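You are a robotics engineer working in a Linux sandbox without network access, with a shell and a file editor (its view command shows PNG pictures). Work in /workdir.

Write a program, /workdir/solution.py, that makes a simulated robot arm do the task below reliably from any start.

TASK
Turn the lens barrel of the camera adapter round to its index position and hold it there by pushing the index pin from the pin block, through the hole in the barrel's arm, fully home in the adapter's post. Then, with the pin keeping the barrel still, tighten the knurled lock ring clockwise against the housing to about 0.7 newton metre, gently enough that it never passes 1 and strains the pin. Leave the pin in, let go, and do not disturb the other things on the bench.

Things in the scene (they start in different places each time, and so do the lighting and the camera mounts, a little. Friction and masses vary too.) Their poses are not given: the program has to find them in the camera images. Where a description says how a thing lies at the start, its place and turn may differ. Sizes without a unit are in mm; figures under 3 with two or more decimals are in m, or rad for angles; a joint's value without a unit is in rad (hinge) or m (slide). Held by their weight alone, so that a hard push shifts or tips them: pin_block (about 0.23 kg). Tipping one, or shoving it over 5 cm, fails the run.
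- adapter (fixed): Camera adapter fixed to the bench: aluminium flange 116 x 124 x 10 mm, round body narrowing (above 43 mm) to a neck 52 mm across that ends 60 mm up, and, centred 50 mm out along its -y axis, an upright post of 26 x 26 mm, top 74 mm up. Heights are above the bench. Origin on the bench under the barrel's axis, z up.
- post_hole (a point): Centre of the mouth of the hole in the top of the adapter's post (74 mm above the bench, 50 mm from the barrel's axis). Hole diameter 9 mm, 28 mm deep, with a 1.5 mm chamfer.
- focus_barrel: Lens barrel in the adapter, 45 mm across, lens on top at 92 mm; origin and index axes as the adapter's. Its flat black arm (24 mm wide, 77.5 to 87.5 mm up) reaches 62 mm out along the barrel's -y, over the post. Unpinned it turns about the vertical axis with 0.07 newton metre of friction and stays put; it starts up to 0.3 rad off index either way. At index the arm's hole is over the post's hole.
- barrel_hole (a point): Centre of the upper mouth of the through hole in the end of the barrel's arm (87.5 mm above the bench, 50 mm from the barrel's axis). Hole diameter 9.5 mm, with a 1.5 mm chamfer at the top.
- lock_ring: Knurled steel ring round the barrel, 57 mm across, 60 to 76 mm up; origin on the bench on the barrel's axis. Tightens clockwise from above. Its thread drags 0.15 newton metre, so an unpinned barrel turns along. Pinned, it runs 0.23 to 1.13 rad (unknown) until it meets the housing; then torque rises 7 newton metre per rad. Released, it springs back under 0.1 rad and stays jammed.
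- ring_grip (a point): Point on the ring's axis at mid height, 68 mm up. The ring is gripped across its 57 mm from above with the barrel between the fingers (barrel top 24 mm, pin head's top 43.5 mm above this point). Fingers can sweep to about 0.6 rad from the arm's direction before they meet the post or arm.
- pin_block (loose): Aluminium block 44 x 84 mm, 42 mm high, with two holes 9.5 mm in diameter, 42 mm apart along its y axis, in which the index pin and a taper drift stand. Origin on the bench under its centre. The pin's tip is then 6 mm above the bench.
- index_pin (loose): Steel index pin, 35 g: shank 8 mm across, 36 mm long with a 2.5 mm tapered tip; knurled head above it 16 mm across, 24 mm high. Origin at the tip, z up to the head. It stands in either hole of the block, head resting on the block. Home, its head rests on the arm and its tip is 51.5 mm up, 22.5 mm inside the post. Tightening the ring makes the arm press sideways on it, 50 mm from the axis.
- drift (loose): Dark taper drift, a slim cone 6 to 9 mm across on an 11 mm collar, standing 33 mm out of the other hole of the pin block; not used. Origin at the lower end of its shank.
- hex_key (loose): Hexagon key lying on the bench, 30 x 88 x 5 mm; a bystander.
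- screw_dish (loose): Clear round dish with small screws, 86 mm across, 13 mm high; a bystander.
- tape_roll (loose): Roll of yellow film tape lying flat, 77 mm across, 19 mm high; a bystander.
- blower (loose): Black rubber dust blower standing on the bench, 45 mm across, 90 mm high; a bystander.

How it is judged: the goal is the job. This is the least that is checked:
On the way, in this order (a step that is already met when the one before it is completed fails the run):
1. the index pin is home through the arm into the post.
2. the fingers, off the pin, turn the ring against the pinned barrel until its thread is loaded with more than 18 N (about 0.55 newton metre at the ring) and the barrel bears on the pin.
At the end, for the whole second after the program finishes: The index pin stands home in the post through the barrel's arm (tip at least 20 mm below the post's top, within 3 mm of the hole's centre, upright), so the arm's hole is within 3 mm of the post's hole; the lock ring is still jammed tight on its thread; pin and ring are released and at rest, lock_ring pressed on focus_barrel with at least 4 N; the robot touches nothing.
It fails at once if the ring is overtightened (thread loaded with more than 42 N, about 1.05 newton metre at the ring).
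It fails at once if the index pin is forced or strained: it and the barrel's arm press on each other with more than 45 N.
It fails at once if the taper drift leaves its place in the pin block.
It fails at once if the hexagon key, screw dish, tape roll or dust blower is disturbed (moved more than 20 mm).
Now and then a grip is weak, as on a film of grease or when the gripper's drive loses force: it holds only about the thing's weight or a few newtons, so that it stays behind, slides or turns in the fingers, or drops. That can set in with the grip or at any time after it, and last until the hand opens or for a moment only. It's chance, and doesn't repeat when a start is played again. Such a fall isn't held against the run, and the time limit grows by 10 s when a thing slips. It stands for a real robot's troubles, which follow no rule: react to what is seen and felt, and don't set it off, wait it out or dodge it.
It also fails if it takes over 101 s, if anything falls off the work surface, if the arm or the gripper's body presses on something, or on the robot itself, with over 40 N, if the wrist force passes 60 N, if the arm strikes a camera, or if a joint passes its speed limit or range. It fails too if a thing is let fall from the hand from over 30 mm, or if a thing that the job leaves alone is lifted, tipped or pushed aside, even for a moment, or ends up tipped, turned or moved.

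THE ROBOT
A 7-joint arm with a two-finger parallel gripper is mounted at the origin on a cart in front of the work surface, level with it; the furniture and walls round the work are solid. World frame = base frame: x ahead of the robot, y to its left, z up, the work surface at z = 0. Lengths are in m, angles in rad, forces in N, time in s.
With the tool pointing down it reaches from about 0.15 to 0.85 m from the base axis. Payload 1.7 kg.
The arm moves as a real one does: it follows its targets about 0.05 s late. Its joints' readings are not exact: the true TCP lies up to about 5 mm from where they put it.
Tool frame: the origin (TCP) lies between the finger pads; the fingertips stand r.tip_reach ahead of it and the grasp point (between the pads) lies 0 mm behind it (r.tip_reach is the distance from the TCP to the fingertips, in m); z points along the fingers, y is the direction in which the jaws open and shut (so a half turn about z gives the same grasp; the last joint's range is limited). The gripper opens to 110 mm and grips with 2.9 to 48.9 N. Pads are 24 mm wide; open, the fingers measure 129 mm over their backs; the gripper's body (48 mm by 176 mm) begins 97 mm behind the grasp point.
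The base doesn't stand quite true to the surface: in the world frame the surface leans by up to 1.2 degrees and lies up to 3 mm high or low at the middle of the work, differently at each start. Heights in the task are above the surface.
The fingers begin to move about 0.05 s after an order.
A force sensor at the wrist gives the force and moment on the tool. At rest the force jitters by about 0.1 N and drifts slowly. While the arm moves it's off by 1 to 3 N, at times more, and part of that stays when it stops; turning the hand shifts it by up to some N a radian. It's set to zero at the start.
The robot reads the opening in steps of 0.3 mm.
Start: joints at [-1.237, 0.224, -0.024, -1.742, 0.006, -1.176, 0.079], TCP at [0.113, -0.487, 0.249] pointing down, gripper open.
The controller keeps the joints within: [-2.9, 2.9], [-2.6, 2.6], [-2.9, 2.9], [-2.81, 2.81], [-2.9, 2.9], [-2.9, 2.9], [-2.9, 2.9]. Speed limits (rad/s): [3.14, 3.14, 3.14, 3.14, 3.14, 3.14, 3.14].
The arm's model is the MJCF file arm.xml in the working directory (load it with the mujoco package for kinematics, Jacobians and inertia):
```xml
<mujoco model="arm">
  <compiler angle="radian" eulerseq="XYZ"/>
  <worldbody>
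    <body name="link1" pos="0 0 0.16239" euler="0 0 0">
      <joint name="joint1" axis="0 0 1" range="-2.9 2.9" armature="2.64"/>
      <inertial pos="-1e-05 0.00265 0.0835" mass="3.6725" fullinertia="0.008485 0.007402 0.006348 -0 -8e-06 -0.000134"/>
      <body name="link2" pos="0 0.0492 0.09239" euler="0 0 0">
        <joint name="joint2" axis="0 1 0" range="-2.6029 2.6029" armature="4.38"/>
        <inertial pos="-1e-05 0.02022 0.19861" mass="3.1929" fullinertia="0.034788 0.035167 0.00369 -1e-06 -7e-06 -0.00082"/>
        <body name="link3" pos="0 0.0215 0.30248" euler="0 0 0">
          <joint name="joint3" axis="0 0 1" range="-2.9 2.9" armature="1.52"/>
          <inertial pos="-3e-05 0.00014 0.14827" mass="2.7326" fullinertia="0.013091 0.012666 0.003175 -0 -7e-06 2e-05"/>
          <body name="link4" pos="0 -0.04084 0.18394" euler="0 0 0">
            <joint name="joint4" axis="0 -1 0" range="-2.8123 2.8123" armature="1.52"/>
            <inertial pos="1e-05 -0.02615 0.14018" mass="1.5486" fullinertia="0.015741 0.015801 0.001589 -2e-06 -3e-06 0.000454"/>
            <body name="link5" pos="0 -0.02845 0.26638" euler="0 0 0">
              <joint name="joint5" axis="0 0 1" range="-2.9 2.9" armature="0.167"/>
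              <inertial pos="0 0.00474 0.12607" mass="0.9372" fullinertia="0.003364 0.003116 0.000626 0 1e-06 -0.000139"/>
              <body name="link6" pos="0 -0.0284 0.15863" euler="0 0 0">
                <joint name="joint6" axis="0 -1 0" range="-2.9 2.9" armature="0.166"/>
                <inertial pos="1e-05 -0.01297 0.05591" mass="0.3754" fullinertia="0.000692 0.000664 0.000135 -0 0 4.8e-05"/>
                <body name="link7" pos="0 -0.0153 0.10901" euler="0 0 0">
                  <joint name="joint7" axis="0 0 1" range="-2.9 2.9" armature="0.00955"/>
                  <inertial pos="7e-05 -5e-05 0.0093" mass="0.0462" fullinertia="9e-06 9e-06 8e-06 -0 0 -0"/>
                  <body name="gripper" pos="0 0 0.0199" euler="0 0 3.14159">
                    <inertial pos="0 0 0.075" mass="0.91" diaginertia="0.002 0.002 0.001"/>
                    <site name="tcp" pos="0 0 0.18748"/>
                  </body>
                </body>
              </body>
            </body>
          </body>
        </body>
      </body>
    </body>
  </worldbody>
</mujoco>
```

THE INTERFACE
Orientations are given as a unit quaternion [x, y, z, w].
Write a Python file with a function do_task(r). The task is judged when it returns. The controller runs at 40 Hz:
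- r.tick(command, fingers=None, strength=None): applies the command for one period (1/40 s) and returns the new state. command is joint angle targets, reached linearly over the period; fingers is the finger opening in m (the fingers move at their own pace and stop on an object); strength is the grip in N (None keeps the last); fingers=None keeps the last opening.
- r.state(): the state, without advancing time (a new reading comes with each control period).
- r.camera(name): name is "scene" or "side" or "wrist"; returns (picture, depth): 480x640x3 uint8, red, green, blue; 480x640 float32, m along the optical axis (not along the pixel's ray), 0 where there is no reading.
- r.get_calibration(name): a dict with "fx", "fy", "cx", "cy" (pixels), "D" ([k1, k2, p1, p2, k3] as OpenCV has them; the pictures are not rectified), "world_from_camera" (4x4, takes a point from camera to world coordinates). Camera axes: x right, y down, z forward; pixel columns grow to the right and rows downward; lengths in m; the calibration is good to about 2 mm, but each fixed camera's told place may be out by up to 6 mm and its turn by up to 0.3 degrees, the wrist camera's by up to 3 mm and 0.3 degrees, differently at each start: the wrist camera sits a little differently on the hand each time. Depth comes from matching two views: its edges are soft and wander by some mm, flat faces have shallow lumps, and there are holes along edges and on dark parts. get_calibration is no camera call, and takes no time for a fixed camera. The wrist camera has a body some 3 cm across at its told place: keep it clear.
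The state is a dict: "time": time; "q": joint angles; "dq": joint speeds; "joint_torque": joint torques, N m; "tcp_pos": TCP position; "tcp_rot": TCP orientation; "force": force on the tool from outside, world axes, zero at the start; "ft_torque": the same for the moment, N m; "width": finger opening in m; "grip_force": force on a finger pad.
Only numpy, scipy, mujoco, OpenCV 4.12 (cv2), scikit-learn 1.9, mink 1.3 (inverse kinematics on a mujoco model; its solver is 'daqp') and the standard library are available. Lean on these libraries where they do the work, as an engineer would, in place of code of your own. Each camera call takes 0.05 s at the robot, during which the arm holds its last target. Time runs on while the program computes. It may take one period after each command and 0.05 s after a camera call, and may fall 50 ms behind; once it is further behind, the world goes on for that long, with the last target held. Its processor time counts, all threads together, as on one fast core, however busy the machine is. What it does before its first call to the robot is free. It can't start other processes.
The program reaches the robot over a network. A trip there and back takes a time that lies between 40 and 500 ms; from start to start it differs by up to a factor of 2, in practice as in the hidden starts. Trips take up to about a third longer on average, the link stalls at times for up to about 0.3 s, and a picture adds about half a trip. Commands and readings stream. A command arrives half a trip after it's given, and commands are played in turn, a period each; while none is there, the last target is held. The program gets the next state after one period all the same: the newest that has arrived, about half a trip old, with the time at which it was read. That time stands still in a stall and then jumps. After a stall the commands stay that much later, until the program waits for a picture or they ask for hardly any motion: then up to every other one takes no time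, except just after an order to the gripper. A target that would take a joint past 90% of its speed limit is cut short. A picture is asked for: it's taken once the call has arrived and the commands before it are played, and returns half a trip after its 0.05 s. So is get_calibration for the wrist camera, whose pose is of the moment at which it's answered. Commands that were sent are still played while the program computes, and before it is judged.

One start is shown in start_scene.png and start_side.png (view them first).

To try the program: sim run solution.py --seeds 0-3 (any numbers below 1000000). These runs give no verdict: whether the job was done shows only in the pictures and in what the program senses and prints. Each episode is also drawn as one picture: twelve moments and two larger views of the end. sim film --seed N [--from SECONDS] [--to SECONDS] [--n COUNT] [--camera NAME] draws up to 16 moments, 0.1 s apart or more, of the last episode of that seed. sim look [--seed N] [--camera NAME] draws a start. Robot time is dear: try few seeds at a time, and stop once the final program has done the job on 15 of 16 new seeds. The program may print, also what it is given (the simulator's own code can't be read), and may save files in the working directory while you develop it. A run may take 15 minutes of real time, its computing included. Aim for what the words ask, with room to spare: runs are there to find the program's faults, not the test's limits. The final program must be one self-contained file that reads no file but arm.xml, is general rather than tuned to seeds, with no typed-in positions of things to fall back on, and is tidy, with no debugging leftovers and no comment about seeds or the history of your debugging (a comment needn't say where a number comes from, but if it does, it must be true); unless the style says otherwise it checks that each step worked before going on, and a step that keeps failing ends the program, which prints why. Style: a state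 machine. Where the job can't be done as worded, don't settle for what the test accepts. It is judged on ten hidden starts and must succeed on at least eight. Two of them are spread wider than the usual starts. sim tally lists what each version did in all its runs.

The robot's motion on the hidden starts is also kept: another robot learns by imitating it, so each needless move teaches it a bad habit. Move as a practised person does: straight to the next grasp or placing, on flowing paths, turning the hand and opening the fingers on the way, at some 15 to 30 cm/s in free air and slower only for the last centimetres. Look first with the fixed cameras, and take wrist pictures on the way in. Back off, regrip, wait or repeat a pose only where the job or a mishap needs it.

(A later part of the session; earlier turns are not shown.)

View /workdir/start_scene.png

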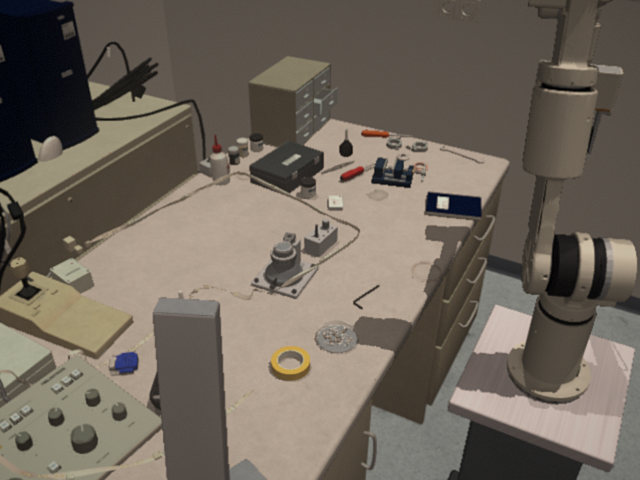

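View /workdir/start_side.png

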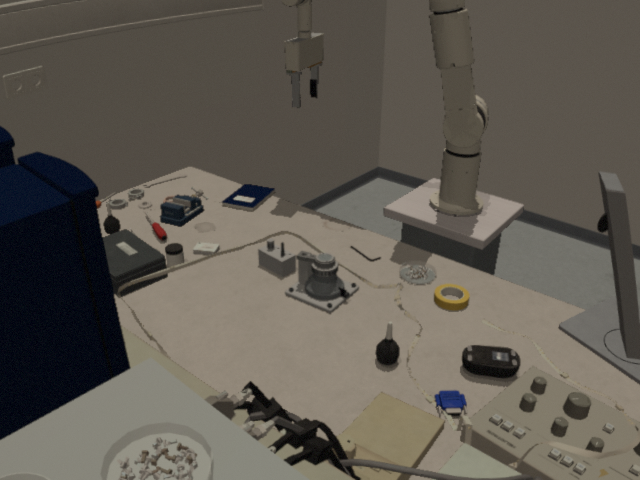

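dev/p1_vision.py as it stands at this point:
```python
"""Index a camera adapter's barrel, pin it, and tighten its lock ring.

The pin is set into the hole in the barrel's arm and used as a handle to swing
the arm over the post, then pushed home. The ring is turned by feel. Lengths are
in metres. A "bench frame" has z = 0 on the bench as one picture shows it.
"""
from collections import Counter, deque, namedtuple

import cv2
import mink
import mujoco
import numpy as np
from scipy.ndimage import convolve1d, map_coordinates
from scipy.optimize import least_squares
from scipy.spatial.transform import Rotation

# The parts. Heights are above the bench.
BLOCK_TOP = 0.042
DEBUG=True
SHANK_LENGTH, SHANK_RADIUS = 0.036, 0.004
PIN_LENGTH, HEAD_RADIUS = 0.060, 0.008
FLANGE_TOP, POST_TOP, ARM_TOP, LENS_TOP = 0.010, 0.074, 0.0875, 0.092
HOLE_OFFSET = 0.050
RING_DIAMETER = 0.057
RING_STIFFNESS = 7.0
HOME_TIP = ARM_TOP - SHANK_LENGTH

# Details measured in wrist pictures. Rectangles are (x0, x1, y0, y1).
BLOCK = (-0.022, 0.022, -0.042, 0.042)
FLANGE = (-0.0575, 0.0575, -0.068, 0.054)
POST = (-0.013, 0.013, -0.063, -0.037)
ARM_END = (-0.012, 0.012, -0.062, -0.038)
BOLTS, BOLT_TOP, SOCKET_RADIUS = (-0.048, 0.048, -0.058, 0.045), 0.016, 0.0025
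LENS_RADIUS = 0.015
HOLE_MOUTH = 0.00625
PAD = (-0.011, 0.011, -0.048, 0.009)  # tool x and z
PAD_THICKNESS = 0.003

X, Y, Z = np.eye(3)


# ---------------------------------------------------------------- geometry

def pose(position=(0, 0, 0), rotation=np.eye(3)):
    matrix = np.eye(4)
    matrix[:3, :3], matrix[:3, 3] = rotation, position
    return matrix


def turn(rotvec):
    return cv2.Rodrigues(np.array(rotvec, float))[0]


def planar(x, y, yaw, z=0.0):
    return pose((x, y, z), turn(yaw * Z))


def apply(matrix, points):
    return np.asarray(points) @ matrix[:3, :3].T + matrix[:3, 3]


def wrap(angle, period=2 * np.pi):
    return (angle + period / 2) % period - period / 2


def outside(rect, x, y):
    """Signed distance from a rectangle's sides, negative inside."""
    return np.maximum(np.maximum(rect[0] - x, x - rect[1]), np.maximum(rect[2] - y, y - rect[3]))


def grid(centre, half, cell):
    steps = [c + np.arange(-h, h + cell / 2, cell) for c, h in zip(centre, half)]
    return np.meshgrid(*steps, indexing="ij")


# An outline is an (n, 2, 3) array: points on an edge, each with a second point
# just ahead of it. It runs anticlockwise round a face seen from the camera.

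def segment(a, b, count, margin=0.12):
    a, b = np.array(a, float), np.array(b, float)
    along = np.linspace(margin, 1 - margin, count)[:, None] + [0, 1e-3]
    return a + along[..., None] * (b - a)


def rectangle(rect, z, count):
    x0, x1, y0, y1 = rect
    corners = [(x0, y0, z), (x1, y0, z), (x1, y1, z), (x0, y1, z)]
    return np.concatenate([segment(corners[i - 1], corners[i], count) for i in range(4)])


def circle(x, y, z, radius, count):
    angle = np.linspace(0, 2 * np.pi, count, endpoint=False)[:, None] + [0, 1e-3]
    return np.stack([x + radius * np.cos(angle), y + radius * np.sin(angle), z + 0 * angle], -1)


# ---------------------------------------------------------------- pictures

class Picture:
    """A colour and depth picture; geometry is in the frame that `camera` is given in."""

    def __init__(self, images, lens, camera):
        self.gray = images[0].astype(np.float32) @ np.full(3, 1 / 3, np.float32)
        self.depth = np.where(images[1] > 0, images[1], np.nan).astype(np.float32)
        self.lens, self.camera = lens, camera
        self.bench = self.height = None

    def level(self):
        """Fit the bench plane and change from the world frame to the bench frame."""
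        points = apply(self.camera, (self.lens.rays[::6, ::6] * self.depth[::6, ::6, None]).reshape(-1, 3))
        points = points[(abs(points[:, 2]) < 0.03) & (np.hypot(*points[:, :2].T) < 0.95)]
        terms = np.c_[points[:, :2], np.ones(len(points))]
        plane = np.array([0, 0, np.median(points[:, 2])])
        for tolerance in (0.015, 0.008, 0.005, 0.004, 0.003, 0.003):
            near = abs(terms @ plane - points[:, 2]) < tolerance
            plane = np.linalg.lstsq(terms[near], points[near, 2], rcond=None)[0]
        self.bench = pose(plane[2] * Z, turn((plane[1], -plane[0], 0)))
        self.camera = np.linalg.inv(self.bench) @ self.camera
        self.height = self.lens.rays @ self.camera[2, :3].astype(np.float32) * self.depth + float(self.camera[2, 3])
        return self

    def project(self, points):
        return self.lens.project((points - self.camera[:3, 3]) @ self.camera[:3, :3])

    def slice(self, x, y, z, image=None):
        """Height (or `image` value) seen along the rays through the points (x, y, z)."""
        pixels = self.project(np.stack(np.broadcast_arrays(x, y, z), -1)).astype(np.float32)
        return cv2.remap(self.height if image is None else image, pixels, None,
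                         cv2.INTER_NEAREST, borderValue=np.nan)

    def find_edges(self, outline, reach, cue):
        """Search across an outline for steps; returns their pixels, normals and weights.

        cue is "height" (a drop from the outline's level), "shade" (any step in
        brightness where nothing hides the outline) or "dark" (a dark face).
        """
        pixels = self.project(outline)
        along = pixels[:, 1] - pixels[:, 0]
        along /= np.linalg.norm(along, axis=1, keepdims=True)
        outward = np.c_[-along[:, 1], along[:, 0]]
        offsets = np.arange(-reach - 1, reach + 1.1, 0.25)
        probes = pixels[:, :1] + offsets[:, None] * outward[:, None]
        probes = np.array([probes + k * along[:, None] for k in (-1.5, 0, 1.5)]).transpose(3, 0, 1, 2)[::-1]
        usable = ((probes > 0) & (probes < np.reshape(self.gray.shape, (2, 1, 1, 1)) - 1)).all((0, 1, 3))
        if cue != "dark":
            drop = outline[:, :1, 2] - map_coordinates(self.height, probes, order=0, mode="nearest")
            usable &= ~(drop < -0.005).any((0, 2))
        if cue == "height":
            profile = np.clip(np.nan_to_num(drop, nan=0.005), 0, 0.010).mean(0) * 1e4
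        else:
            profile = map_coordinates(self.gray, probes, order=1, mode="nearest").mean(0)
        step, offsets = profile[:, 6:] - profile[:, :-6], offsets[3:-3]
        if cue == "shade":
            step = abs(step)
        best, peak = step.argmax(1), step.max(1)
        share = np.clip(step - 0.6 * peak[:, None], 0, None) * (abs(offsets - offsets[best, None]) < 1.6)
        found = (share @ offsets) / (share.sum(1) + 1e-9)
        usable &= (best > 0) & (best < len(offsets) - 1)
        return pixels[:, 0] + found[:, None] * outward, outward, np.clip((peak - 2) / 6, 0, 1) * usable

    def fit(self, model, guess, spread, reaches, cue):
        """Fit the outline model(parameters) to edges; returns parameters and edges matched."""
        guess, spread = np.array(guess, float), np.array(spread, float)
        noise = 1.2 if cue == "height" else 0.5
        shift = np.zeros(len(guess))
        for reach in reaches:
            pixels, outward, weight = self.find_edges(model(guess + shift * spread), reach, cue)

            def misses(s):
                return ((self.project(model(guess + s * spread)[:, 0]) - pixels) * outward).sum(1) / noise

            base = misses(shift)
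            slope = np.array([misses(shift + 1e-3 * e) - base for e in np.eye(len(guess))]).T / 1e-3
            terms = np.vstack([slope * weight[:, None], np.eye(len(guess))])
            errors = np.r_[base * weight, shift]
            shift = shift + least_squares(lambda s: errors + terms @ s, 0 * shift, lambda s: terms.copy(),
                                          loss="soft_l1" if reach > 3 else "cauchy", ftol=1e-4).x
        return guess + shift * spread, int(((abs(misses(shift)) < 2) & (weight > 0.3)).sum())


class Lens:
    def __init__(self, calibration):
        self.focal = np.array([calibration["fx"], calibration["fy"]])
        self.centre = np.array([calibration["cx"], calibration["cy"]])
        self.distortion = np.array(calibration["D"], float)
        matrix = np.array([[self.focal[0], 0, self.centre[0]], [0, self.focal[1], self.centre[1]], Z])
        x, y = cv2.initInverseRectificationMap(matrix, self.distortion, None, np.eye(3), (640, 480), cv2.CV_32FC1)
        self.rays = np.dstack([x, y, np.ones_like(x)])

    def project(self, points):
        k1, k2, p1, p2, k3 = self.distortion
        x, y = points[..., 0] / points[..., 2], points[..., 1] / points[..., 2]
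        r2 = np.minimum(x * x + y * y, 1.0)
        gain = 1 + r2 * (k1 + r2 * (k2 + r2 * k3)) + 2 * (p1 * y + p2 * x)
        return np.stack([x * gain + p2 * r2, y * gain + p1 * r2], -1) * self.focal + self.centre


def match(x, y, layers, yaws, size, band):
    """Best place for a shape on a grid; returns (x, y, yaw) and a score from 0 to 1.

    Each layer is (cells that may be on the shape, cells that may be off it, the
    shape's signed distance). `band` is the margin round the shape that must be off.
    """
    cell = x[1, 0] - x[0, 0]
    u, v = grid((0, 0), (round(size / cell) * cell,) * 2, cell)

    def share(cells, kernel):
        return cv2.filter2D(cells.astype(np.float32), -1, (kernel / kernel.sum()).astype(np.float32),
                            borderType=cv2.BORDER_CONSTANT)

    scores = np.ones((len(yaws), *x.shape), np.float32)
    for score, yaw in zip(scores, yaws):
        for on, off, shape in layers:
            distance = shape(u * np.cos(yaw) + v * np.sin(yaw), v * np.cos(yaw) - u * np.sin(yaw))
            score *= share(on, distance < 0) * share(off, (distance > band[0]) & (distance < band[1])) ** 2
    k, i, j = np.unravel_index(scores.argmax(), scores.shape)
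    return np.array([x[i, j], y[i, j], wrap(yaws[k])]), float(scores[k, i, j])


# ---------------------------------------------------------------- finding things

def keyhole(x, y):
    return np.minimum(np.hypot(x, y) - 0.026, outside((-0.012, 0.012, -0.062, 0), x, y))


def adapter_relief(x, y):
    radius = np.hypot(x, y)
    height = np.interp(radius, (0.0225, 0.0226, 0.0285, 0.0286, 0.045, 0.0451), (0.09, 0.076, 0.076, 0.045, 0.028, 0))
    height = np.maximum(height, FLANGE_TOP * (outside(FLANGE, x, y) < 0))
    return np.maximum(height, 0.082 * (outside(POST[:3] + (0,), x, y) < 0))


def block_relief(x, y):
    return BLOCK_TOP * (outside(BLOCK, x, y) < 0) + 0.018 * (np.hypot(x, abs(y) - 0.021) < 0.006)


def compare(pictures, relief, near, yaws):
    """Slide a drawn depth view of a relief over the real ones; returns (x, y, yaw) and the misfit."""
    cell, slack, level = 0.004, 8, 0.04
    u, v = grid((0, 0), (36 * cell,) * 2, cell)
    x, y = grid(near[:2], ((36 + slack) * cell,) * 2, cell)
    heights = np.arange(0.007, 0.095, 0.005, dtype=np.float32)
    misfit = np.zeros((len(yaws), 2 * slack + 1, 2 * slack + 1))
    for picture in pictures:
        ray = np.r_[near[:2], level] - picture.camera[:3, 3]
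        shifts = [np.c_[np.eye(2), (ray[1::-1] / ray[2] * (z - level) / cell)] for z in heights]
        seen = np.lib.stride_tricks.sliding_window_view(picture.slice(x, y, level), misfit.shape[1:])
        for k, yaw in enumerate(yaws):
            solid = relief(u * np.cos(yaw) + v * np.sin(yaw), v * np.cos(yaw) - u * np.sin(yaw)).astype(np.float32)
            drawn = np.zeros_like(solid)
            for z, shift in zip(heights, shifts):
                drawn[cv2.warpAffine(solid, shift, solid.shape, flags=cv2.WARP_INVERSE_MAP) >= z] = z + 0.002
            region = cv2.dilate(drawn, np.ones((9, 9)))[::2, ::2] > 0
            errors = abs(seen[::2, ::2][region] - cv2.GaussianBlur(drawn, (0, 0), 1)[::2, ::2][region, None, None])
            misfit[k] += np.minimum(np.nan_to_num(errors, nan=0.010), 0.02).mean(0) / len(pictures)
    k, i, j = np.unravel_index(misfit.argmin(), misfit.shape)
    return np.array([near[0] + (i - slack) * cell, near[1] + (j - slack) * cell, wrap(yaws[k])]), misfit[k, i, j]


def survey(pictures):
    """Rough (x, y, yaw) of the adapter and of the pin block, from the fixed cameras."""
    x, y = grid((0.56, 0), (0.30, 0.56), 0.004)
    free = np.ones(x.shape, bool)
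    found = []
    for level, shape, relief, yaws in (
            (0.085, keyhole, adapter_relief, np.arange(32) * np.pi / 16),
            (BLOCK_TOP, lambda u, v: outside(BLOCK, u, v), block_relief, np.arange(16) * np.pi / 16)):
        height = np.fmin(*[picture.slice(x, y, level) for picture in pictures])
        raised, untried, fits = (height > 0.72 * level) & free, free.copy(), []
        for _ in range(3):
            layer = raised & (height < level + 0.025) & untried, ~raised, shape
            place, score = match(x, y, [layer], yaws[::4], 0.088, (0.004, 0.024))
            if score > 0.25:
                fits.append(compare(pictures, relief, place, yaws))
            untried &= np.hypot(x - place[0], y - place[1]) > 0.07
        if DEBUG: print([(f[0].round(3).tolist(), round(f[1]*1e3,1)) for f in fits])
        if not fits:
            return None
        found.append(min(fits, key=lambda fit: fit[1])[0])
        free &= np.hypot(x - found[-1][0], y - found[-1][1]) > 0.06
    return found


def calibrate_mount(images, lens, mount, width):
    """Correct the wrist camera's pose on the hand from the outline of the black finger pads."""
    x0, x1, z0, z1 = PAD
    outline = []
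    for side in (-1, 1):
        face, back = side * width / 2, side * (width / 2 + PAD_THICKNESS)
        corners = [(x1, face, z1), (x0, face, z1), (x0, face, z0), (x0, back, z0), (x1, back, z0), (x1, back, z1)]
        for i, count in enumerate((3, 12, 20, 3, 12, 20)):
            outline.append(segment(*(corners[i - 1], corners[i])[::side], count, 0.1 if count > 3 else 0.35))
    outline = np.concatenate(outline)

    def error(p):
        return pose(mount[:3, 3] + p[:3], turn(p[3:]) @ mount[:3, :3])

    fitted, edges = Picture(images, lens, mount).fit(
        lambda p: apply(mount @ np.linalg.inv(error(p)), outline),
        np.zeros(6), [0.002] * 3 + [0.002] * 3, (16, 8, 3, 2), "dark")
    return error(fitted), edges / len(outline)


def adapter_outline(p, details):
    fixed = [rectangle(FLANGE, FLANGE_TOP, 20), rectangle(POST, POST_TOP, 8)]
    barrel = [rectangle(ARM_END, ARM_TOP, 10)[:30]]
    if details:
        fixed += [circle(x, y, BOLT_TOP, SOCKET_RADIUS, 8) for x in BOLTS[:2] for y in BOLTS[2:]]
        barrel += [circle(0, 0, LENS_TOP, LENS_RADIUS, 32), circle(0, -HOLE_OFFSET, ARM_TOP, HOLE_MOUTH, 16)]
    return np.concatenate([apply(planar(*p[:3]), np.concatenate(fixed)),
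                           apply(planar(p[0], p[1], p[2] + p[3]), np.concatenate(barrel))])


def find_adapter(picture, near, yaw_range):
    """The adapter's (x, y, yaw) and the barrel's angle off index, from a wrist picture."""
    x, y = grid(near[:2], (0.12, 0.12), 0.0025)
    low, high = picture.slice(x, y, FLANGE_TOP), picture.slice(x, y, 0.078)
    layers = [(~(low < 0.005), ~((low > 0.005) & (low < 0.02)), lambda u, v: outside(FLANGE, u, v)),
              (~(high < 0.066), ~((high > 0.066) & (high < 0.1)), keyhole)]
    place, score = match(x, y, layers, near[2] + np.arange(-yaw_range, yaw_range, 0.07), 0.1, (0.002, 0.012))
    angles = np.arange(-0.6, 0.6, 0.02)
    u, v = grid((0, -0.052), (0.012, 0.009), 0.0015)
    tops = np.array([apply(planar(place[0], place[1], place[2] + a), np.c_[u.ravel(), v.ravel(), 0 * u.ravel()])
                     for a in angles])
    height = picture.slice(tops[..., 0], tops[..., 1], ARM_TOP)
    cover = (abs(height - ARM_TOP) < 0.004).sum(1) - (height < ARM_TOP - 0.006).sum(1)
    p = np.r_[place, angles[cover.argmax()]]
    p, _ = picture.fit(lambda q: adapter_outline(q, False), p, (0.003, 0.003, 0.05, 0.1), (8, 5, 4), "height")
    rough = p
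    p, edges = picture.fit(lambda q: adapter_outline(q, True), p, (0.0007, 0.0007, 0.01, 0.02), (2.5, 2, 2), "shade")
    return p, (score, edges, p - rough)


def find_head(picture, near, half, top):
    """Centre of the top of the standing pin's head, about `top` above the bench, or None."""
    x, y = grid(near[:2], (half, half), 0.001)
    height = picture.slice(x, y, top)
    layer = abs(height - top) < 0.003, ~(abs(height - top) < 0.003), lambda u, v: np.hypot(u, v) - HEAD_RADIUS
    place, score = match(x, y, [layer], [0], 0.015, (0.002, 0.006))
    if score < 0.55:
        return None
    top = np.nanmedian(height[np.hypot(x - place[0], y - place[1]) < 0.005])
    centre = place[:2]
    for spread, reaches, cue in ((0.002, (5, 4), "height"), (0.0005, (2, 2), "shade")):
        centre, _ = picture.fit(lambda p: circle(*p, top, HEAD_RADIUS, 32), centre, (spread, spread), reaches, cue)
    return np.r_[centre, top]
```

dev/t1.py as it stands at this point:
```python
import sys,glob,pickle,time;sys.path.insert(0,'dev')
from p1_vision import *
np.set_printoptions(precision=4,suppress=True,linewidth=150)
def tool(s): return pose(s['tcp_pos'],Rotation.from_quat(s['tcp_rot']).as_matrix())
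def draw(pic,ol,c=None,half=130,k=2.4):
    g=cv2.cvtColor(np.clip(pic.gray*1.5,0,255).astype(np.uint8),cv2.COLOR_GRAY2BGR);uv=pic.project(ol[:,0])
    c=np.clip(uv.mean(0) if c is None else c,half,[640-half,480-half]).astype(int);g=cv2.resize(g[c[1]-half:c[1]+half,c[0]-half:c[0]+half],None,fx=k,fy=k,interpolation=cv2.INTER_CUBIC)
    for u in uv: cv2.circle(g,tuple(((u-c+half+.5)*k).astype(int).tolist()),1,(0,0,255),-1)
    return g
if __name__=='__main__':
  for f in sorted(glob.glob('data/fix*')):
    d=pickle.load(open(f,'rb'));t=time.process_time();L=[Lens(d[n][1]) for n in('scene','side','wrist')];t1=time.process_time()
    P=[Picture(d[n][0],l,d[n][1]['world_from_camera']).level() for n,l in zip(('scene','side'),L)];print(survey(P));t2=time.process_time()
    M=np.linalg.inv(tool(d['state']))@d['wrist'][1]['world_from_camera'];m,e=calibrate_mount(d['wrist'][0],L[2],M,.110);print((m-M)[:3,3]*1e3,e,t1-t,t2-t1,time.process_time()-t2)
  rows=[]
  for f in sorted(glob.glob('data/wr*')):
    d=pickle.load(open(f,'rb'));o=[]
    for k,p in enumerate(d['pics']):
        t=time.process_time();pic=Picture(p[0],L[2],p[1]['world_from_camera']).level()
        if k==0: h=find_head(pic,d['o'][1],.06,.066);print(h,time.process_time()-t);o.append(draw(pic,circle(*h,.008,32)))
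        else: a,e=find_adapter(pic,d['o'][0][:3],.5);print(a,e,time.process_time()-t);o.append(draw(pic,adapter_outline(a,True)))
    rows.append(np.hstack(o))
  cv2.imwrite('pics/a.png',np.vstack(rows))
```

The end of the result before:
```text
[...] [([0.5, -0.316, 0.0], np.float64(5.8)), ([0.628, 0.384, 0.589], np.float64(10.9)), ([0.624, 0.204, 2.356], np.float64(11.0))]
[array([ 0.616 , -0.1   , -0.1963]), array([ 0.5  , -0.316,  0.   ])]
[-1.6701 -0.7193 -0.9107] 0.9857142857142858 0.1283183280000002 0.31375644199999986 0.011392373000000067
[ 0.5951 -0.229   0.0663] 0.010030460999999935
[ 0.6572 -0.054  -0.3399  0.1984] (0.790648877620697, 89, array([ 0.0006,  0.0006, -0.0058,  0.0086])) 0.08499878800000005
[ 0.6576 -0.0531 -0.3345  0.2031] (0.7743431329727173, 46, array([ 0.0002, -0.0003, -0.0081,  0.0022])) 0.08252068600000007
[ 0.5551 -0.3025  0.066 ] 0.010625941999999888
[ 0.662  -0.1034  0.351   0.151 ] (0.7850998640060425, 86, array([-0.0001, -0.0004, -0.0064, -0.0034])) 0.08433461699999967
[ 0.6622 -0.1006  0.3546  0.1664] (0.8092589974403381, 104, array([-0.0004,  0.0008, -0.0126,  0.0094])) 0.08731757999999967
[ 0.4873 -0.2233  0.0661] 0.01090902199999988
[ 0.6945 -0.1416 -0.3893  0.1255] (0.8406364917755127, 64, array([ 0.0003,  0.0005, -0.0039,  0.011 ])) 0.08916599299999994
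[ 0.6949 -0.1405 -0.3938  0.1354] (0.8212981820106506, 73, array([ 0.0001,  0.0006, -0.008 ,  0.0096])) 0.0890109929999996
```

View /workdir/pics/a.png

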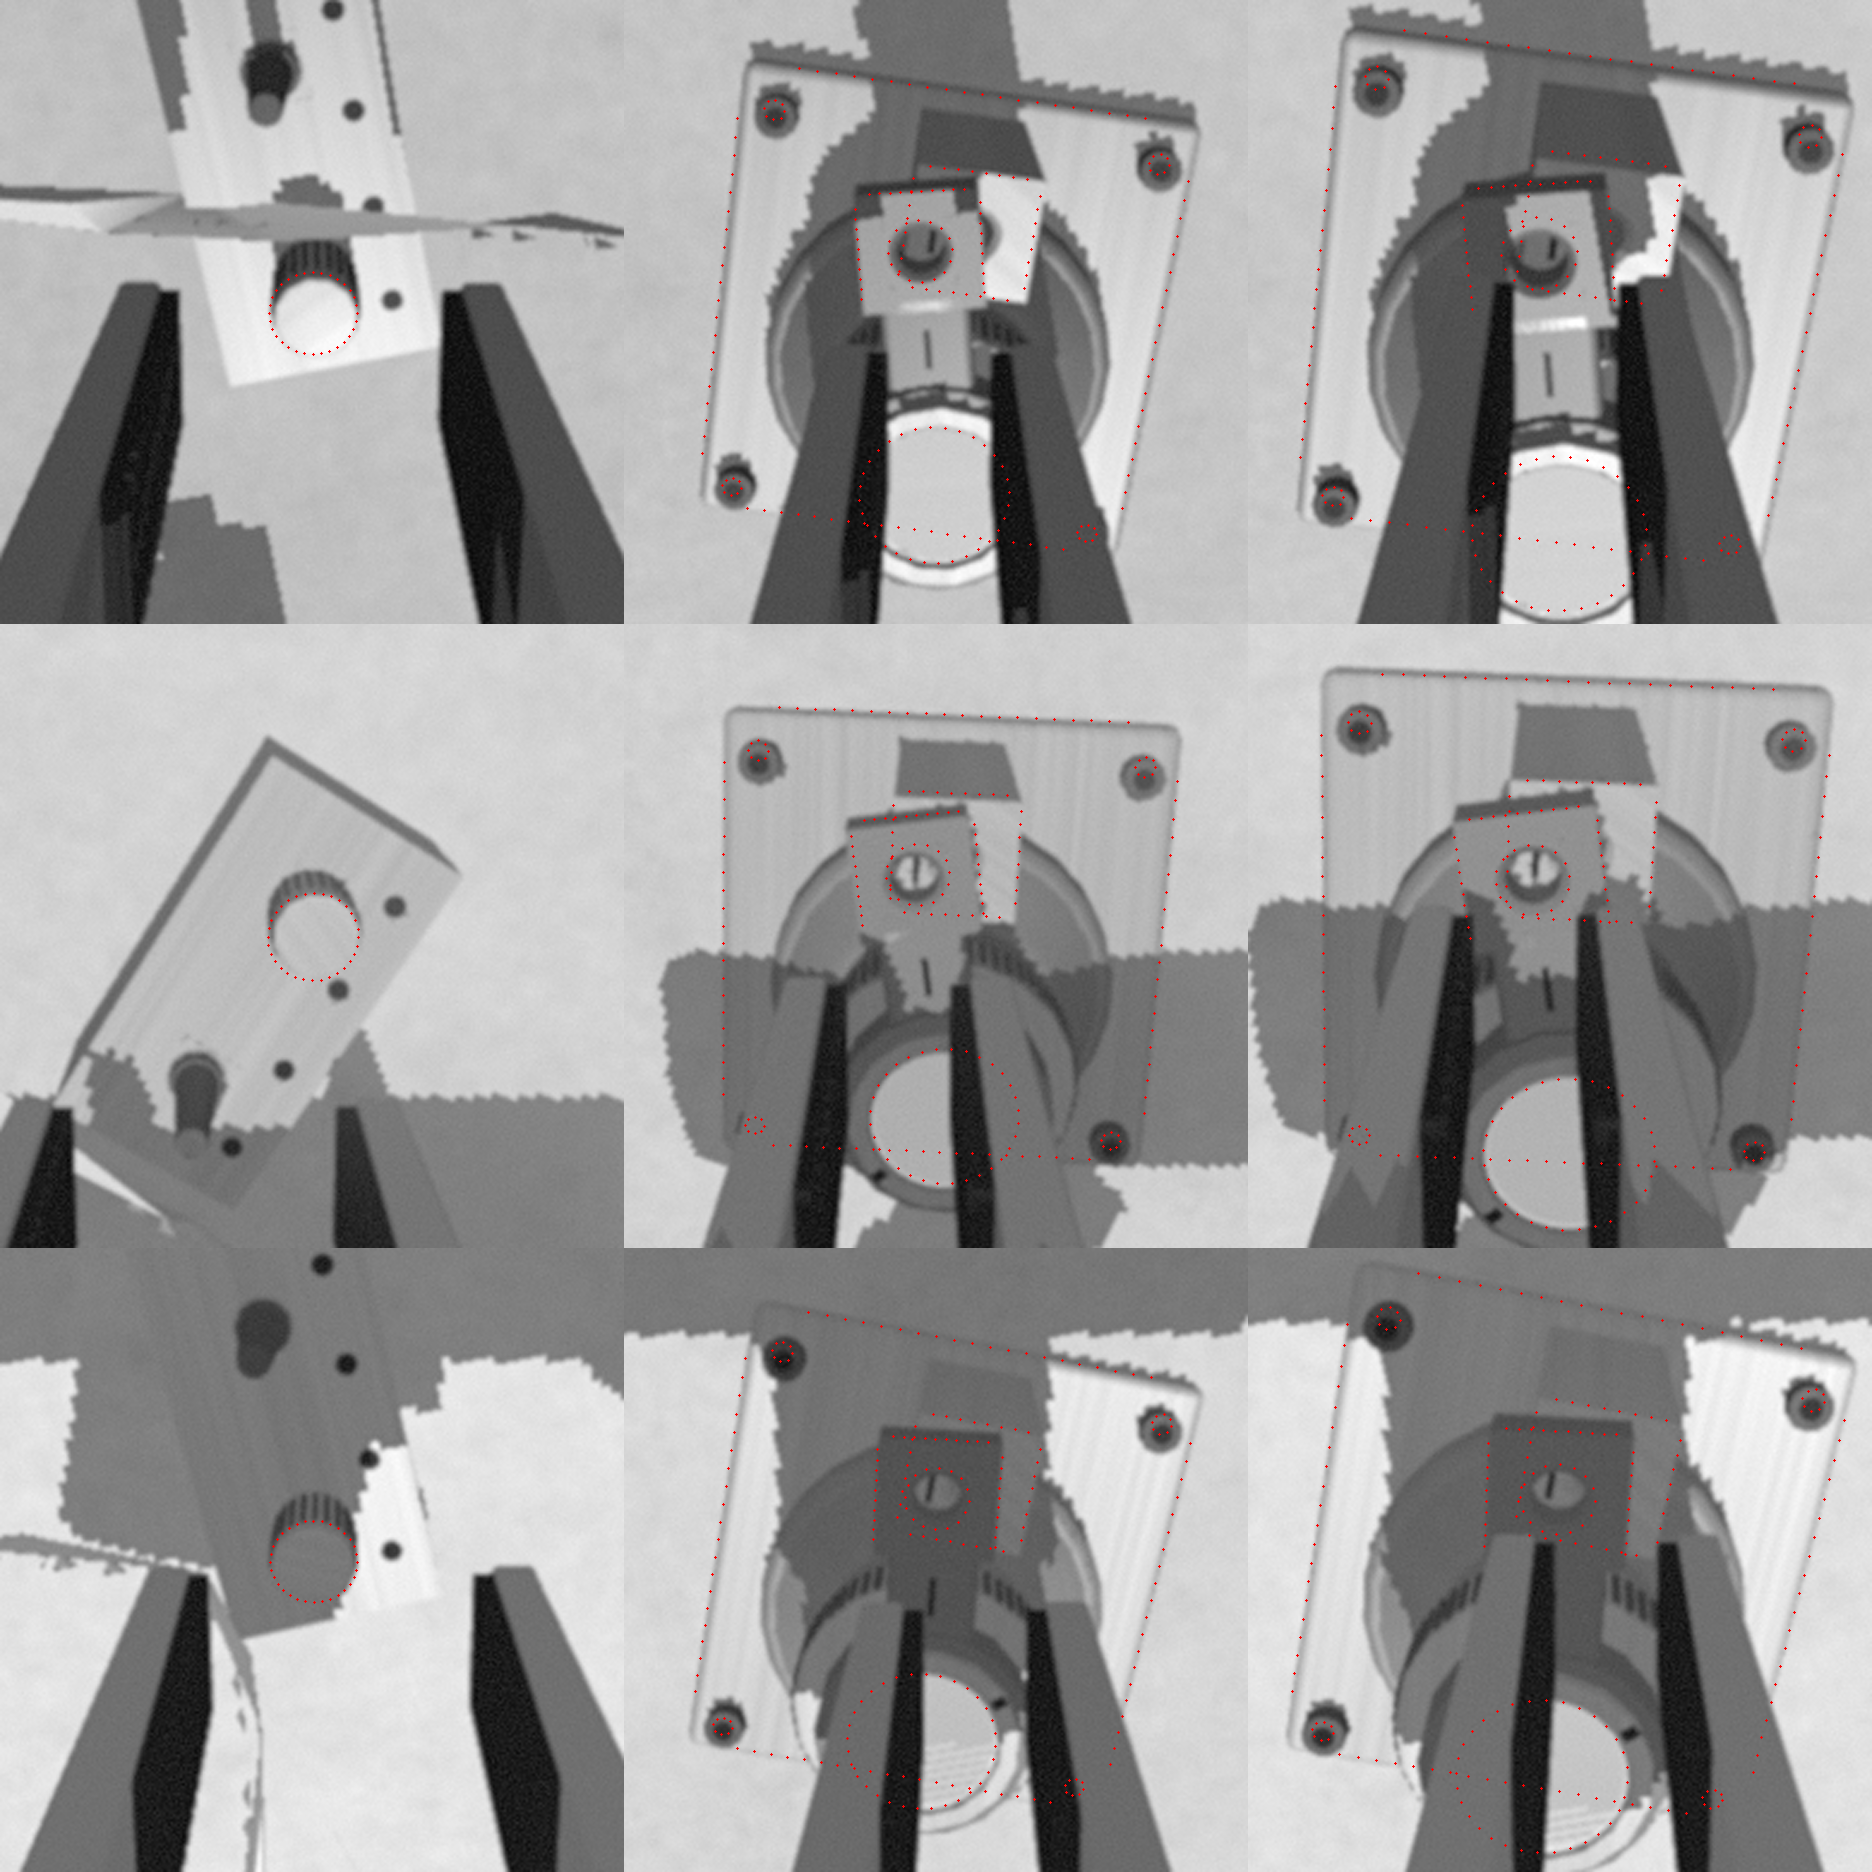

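```bash
cd /workdir; export OMP_NUM_THREADS=1 OPENBLAS_NUM_THREADS=1; python - <<'E'
s=open('dev/p1_vision.py').read()
s=s.replace('''def rectangle(rect, z, count):
    x0, x1, y0, y1 = rect
    corners = [(x0, y0, z), (x1, y0, z), (x1, y1, z), (x0, y1, z)]
    return np.concatenate([segment(corners[i - 1], corners[i], count) for i in range(4)])
''','''def rectangle(rect, z, count, eye, down):
    """Sides -x, -y, +x, +y of a box's top, taken `down` lower on the walls that face `eye`."""
    x0, x1, y0, y1 = rect
    corners = np.array([(x0, y0, z), (x1, y0, z), (x1, y1, z), (x0, y1, z)])
    facing = (eye[0] < x0, eye[1] < y0, eye[0] > x1, eye[1] > y1)
    return np.concatenate([segment(corners[i - 1], corners[i], count) - facing[i] * down * Z for i in range(4)])
''')
a=s.index('    def find_edges');b=s.index('class Lens')
s=s[:a]+'''    def find_edges(self, outline, reach, image, sign):
        """Search across an outline for steps in `image`; returns their pixels, normals and weights.

        `sign` is 1 where the image rises outward, -1 where it falls, 0 for either.
        Points that something higher hides get no weight.
        """
        pixels = self.project(outline)
        along = pixels[:, 1] - pixels[:, 0]
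        along /= np.linalg.norm(along, axis=1, keepdims=True)
        outward = np.c_[-along[:, 1], along[:, 0]]
        offsets = np.arange(-reach - 1, reach + 1.1, 0.25)
        probes = pixels[:, :1] + offsets[:, None] * outward[:, None]
        probes = np.array([probes + k * along[:, None] for k in (-1.5, 0, 1.5)]).transpose(3, 0, 1, 2)[::-1]
        usable = ((probes > 0) & (probes < np.reshape(self.gray.shape, (2, 1, 1, 1)) - 1)).all((0, 1, 3))
        profile = map_coordinates(self.gray, probes, order=1, mode="nearest")
        if self.height is not None:
            rise = map_coordinates(self.height, probes, order=0, mode="nearest") - outline[:, :1, 2]
            usable &= ~(rise > 0.012).any((0, 2))
            if image == "height":
                profile = np.clip(np.nan_to_num(rise, nan=-0.003), -0.007, 0.005) * 1e4
        step, offsets = (profile[..., 6:] - profile[..., :-6]).mean(0), offsets[3:-3]
        sign = np.broadcast_to(sign, len(outline))[:, None]
        step = np.where(sign == 0, abs(step), step * sign)
        best, peak = step.argmax(1), step.max(1)
        share = np.clip(step - 0.6 * peak[:, None], 0, None) * (abs(offsets - offsets[best, None]) < 1.6)
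        found = (share @ offsets) / (share.sum(1) + 1e-9)
        usable &= (best > 0) & (best < len(offsets) - 1)
        return pixels[:, 0] + found[:, None] * outward, outward, np.clip((peak - 2) / 6, 0, 1) * usable

    def fit(self, model, guess, spread, reaches, image, sign):
        """Fit the outline model(parameters) to edges in the "height" or "gray" image.

        Returns the parameters and which of the outline's points lie on an edge.
        """
        guess, spread = np.array(guess, float), np.array(spread, float)
        noise = 1.2 if image == "height" else 0.5
        shift = np.zeros(len(guess))
        for reach in reaches:
            pixels, outward, weight = self.find_edges(model(guess + shift * spread), reach, image, sign)

            def misses(s):
                return ((self.project(model(guess + s * spread)[:, 0]) - pixels) * outward).sum(1) / noise

            base = misses(shift)
            slope = np.array([misses(shift + 1e-3 * e) - base for e in np.eye(len(guess))]).T / 1e-3
            terms = np.vstack([slope * weight[:, None], np.eye(len(guess))])
            errors = np.r_[base * weight, shift]
            shift = shift + least_squares(lambda s: errors + terms @ s, 0 * shift, lambda s: terms.copy(),
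                                          loss="soft_l1" if reach > 3 else "cauchy", ftol=1e-4).x
        return guess + shift * spread, (abs(misses(shift)) < 2) & (weight > 0.3)


'''+s[b:]
s=s.replace('(16, 8, 3, 2), "dark")\n    return error(fitted), edges / len(outline)','(16, 8, 3, 2), "gray", 1)\n    return error(fitted), matched.mean()').replace('fitted, edges = Picture','fitted, matched = Picture')
a=s.index('def adapter_outline');b=s.index('def find_adapter')
s=s[:a]+'''def adapter_model(parts):
    """Outline model from (moves with the barrel, outline, sign) parts; returns it and its signs."""
    def model(p):
        frames = planar(*p[:3]), planar(p[0], p[1], p[2] + p[3])
        return np.concatenate([apply(frames[on_barrel], outline) for on_barrel, outline, _ in parts])
    return model, np.concatenate([np.full(len(outline), sign) for _, outline, sign in parts])


def adapter_parts(picture, p, image):
    eye = apply(np.linalg.inv(planar(*p[:3])), picture.camera[:3, 3])
    arm_eye = turn(-p[3] * Z) @ eye
    if image == "height":
        return [(0, rectangle(FLANGE, FLANGE_TOP, 20, eye, 0.005), -1),
                (0, rectangle(POST, POST_TOP, 8, eye, 0.003), -1),
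                (1, rectangle(ARM_END, ARM_TOP, 10, arm_eye, 0.003)[:30], -1)]
    return [(0, np.concatenate([circle(x, y, BOLT_TOP, SOCKET_RADIUS, 12) for x in BOLTS[:2] for y in BOLTS[2:]]), 1),
            (0, rectangle(POST, POST_TOP, 10, eye, 0), 0),
            (1, rectangle(ARM_END, ARM_TOP, 12, arm_eye, ARM_THICKNESS)[:36], 0),
            (1, circle(0, 0, LENS_TOP, LENS_RADIUS, 32), -1)]


'''+s[b:]
a=s.index('    p, _ = picture.fit(lambda q: adapter_outline');b=s.index('def find_head')
s=s[:a]+'''    out = []
    for image, spread, reaches in (("height", (0.003, 0.003, 0.05, 0.1), (8, 5, 4)),
                                   ("gray", (0.0007, 0.0007, 0.01, 0.02), (3, 2, 2))):
        model, signs = adapter_model(adapter_parts(picture, p, image))
        p, matched = picture.fit(model, p, spread, reaches, image, signs)
        out.append((p, matched.sum()))
    return p, (round(score, 2), out[0][1], out[1][1], p - out[0][0])


'''+s[b:]
s=s.replace('''    for spread, reaches, cue in ((0.002, (5, 4), "height"), (0.0005, (2, 2), "shade")):
        centre, _ = picture.fit(lambda p: circle(*p, top, HEAD_RADIUS, 32), centre, (spread, spread), reaches, cue)''','''    centre, _ = picture.fit(lambda p: circle(*p, top, HEAD_RADIUS, 32), centre, (0.001, 0.001), (3, 2), "gray", 0)''')
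s=s.replace('HOLE_OFFSET = 0.050','ARM_THICKNESS, HOLE_OFFSET = 0.010, 0.050').replace('(-0.048, 0.048, -0.058, 0.045)','(-0.048, 0.048, -0.057, 0.046)')
open('dev/p1_vision.py','w').write(s)
s=open('dev/t1.py').read()
s=s.replace("adapter_outline(a,True)","adapter_model(adapter_parts(pic,a,'gray'))[0](a)").replace("sorted(glob.glob('data/fix*'))","sorted(glob.glob('data/fix*'))[:1]")
open('dev/t1.py','w').write(s)
E
python dev/t1.py
cat > dev/geo.py <<'E'
from t1 import *
import p1_vision as V
def run(pics,ps):
  for image,names,g in (('gray','bx by0 by1 bz sr lr lz px py0 py1 ax ay',[48,-57,46,16,2.5,15,92,13,-63,-37,12,-62]),('height','fx fy0 fy1 px py0 py1 ax ay',[57.5,-68,54,13,-63,-37,12,-62])):
    n=len(g)
    def mod(x,i):
        G=x[:n]*1e-3
        if image=='gray': V.BOLTS=(-G[0],G[0],G[1],G[2]);V.BOLT_TOP,V.SOCKET_RADIUS,V.LENS_RADIUS,V.LENS_TOP=G[3:7]
        else: V.FLANGE=(-G[0],G[0],G[1],G[2])
        V.POST=(-G[-5],G[-5],G[-4],G[-3]);V.ARM_END=(-G[-2],G[-2],G[-1],-.038)
        p=ps[i]+(x[n+4*i:n+4*i+4]*1e-3 if image=='gray' else 0);m,s=adapter_model(adapter_parts(pics[i],ps[i],image));return m(p),s
    x=np.r_[g,np.zeros(4*len(pics) if image=='gray' else 0)]
    for reach in ((3,3,2,2) if image=='gray' else (6,4)):
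        M=[pics[i].find_edges(mod(x,i)[0],reach,image,mod(x,i)[1]) for i in range(len(pics))]
        def res(x): return np.concatenate([((pics[i].project(mod(x,i)[0][:,0])-p)*nn).sum(1)*w/.5 for i,(p,nn,w) in enumerate(M)]+[(x[:n]-g)/2,x[n:]/30]+([[(x[3]-16)/.1,(x[6]-92)/.1]] if image=='gray' else []))
        r=least_squares(res,x,loss='soft_l1',max_nfev=15);x=r.x
    print(dict(zip(names.split(),x[:n].round(2).tolist())))
    if image=='gray':
        ps=[p+x[n+4*i:n+4*i+4]*1e-3 for i,p in enumerate(ps)];print(np.array(ps))
if __name__=='__main__':
  pics=[];ps=[]
  for f in sorted(glob.glob('data/wr*')):
    d=pickle.load(open(f,'rb'));L=Lens(d['pics'][0][1])
    for p in d['pics'][1:]:
        pics.append(Picture(p[0],L,p[1]['world_from_camera']).level());ps.append(find_adapter(pics[-1],d['o'][0][:3],.5)[0])
  run(pics,ps)
E
python dev/geo.py
```

View /workdir/pics/a.png

```text
[([0.688, -0.136, -0.393], np.float64(4.5))]
[([0.48, -0.236, 0.0], np.float64(5.2)), ([0.624, 0.388, 0.589], np.float64(10.4)), ([0.672, 0.192, 2.356], np.float64(11.3))]
[array([ 0.688 , -0.136 , -0.3927]), array([ 0.48 , -0.236,  0.   ])]
[ 1.4001 -1.4027  0.809 ] 0.9857142857142858 0.15663193099999995 0.30735260600000003 0.012929805000000072
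[ 0.5954 -0.2288  0.0663] 0.009380379999999966
[ 0.6565 -0.0536 -0.3412  0.2145] (0.79, np.int64(107), np.int64(88), array([-0.0004,  0.0003, -0.006 ,  0.0257])) 0.0866842699999999
[ 0.6576 -0.0512 -0.3354  0.206 ] (0.77, np.int64(94), np.int64(64), array([-0.0001,  0.0007, -0.0097,  0.0102])) 0.08620648799999997
[ 0.5543 -0.3023  0.066 ] 0.008813210000000016
[ 0.6614 -0.1022  0.3532  0.1519] (0.79, np.int64(105), np.int64(73), array([-0.0004,  0.0001, -0.0029,  0.0003])) 0.0851607379999999
[ 0.6621 -0.1006  0.3551  0.1566] (0.81, np.int64(98), np.int64(75), array([-0.0002, -0.    , -0.0126,  0.0031])) 0.08587246000000004
[ 0.4873 -0.2233  0.0661] 0.008456129999999895
[ 0.6944 -0.1411 -0.3909  0.1317] (0.84, np.int64(101), np.int64(79), array([ 0.0001,  0.0003, -0.0119,  0.02  ])) 0.08434416700000003
[ 0.6949 -0.1401 -0.3905  0.1342] (0.82, np.int64(92), np.int64(77), array([-0.0001,  0.0004, -0.0063,  0.0105])) 0.08547522900000004
{'bx': 48.09, 'by0': -55.73, 'by1': 46.44, 'bz': 16.0, 'sr': 2.46, 'lr': 15.02, 'lz': 91.99, 'px': 13.13, 'py0': -62.8, 'py1': -36.54, 'ax': 12.15, 'ay': -61.63}
[[ 0.6563 -0.054  -0.338   0.2132]
 [ 0.6574 -0.0516 -0.334   0.2087]
 [ 0.6616 -0.1025  0.3535  0.1541]
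 [ 0.6623 -0.1008  0.3557  0.1573]
 [ 0.6943 -0.1415 -0.3912  0.1344]
 [ 0.6948 -0.1405 -0.3895  0.1353]]
{'fx': 57.12, 'fy0': -67.48, 'fy1': 54.51, 'px': 12.05, 'py0': -63.24, 'py1': -37.06, 'ax': 11.37, 'ay': -62.19}
```

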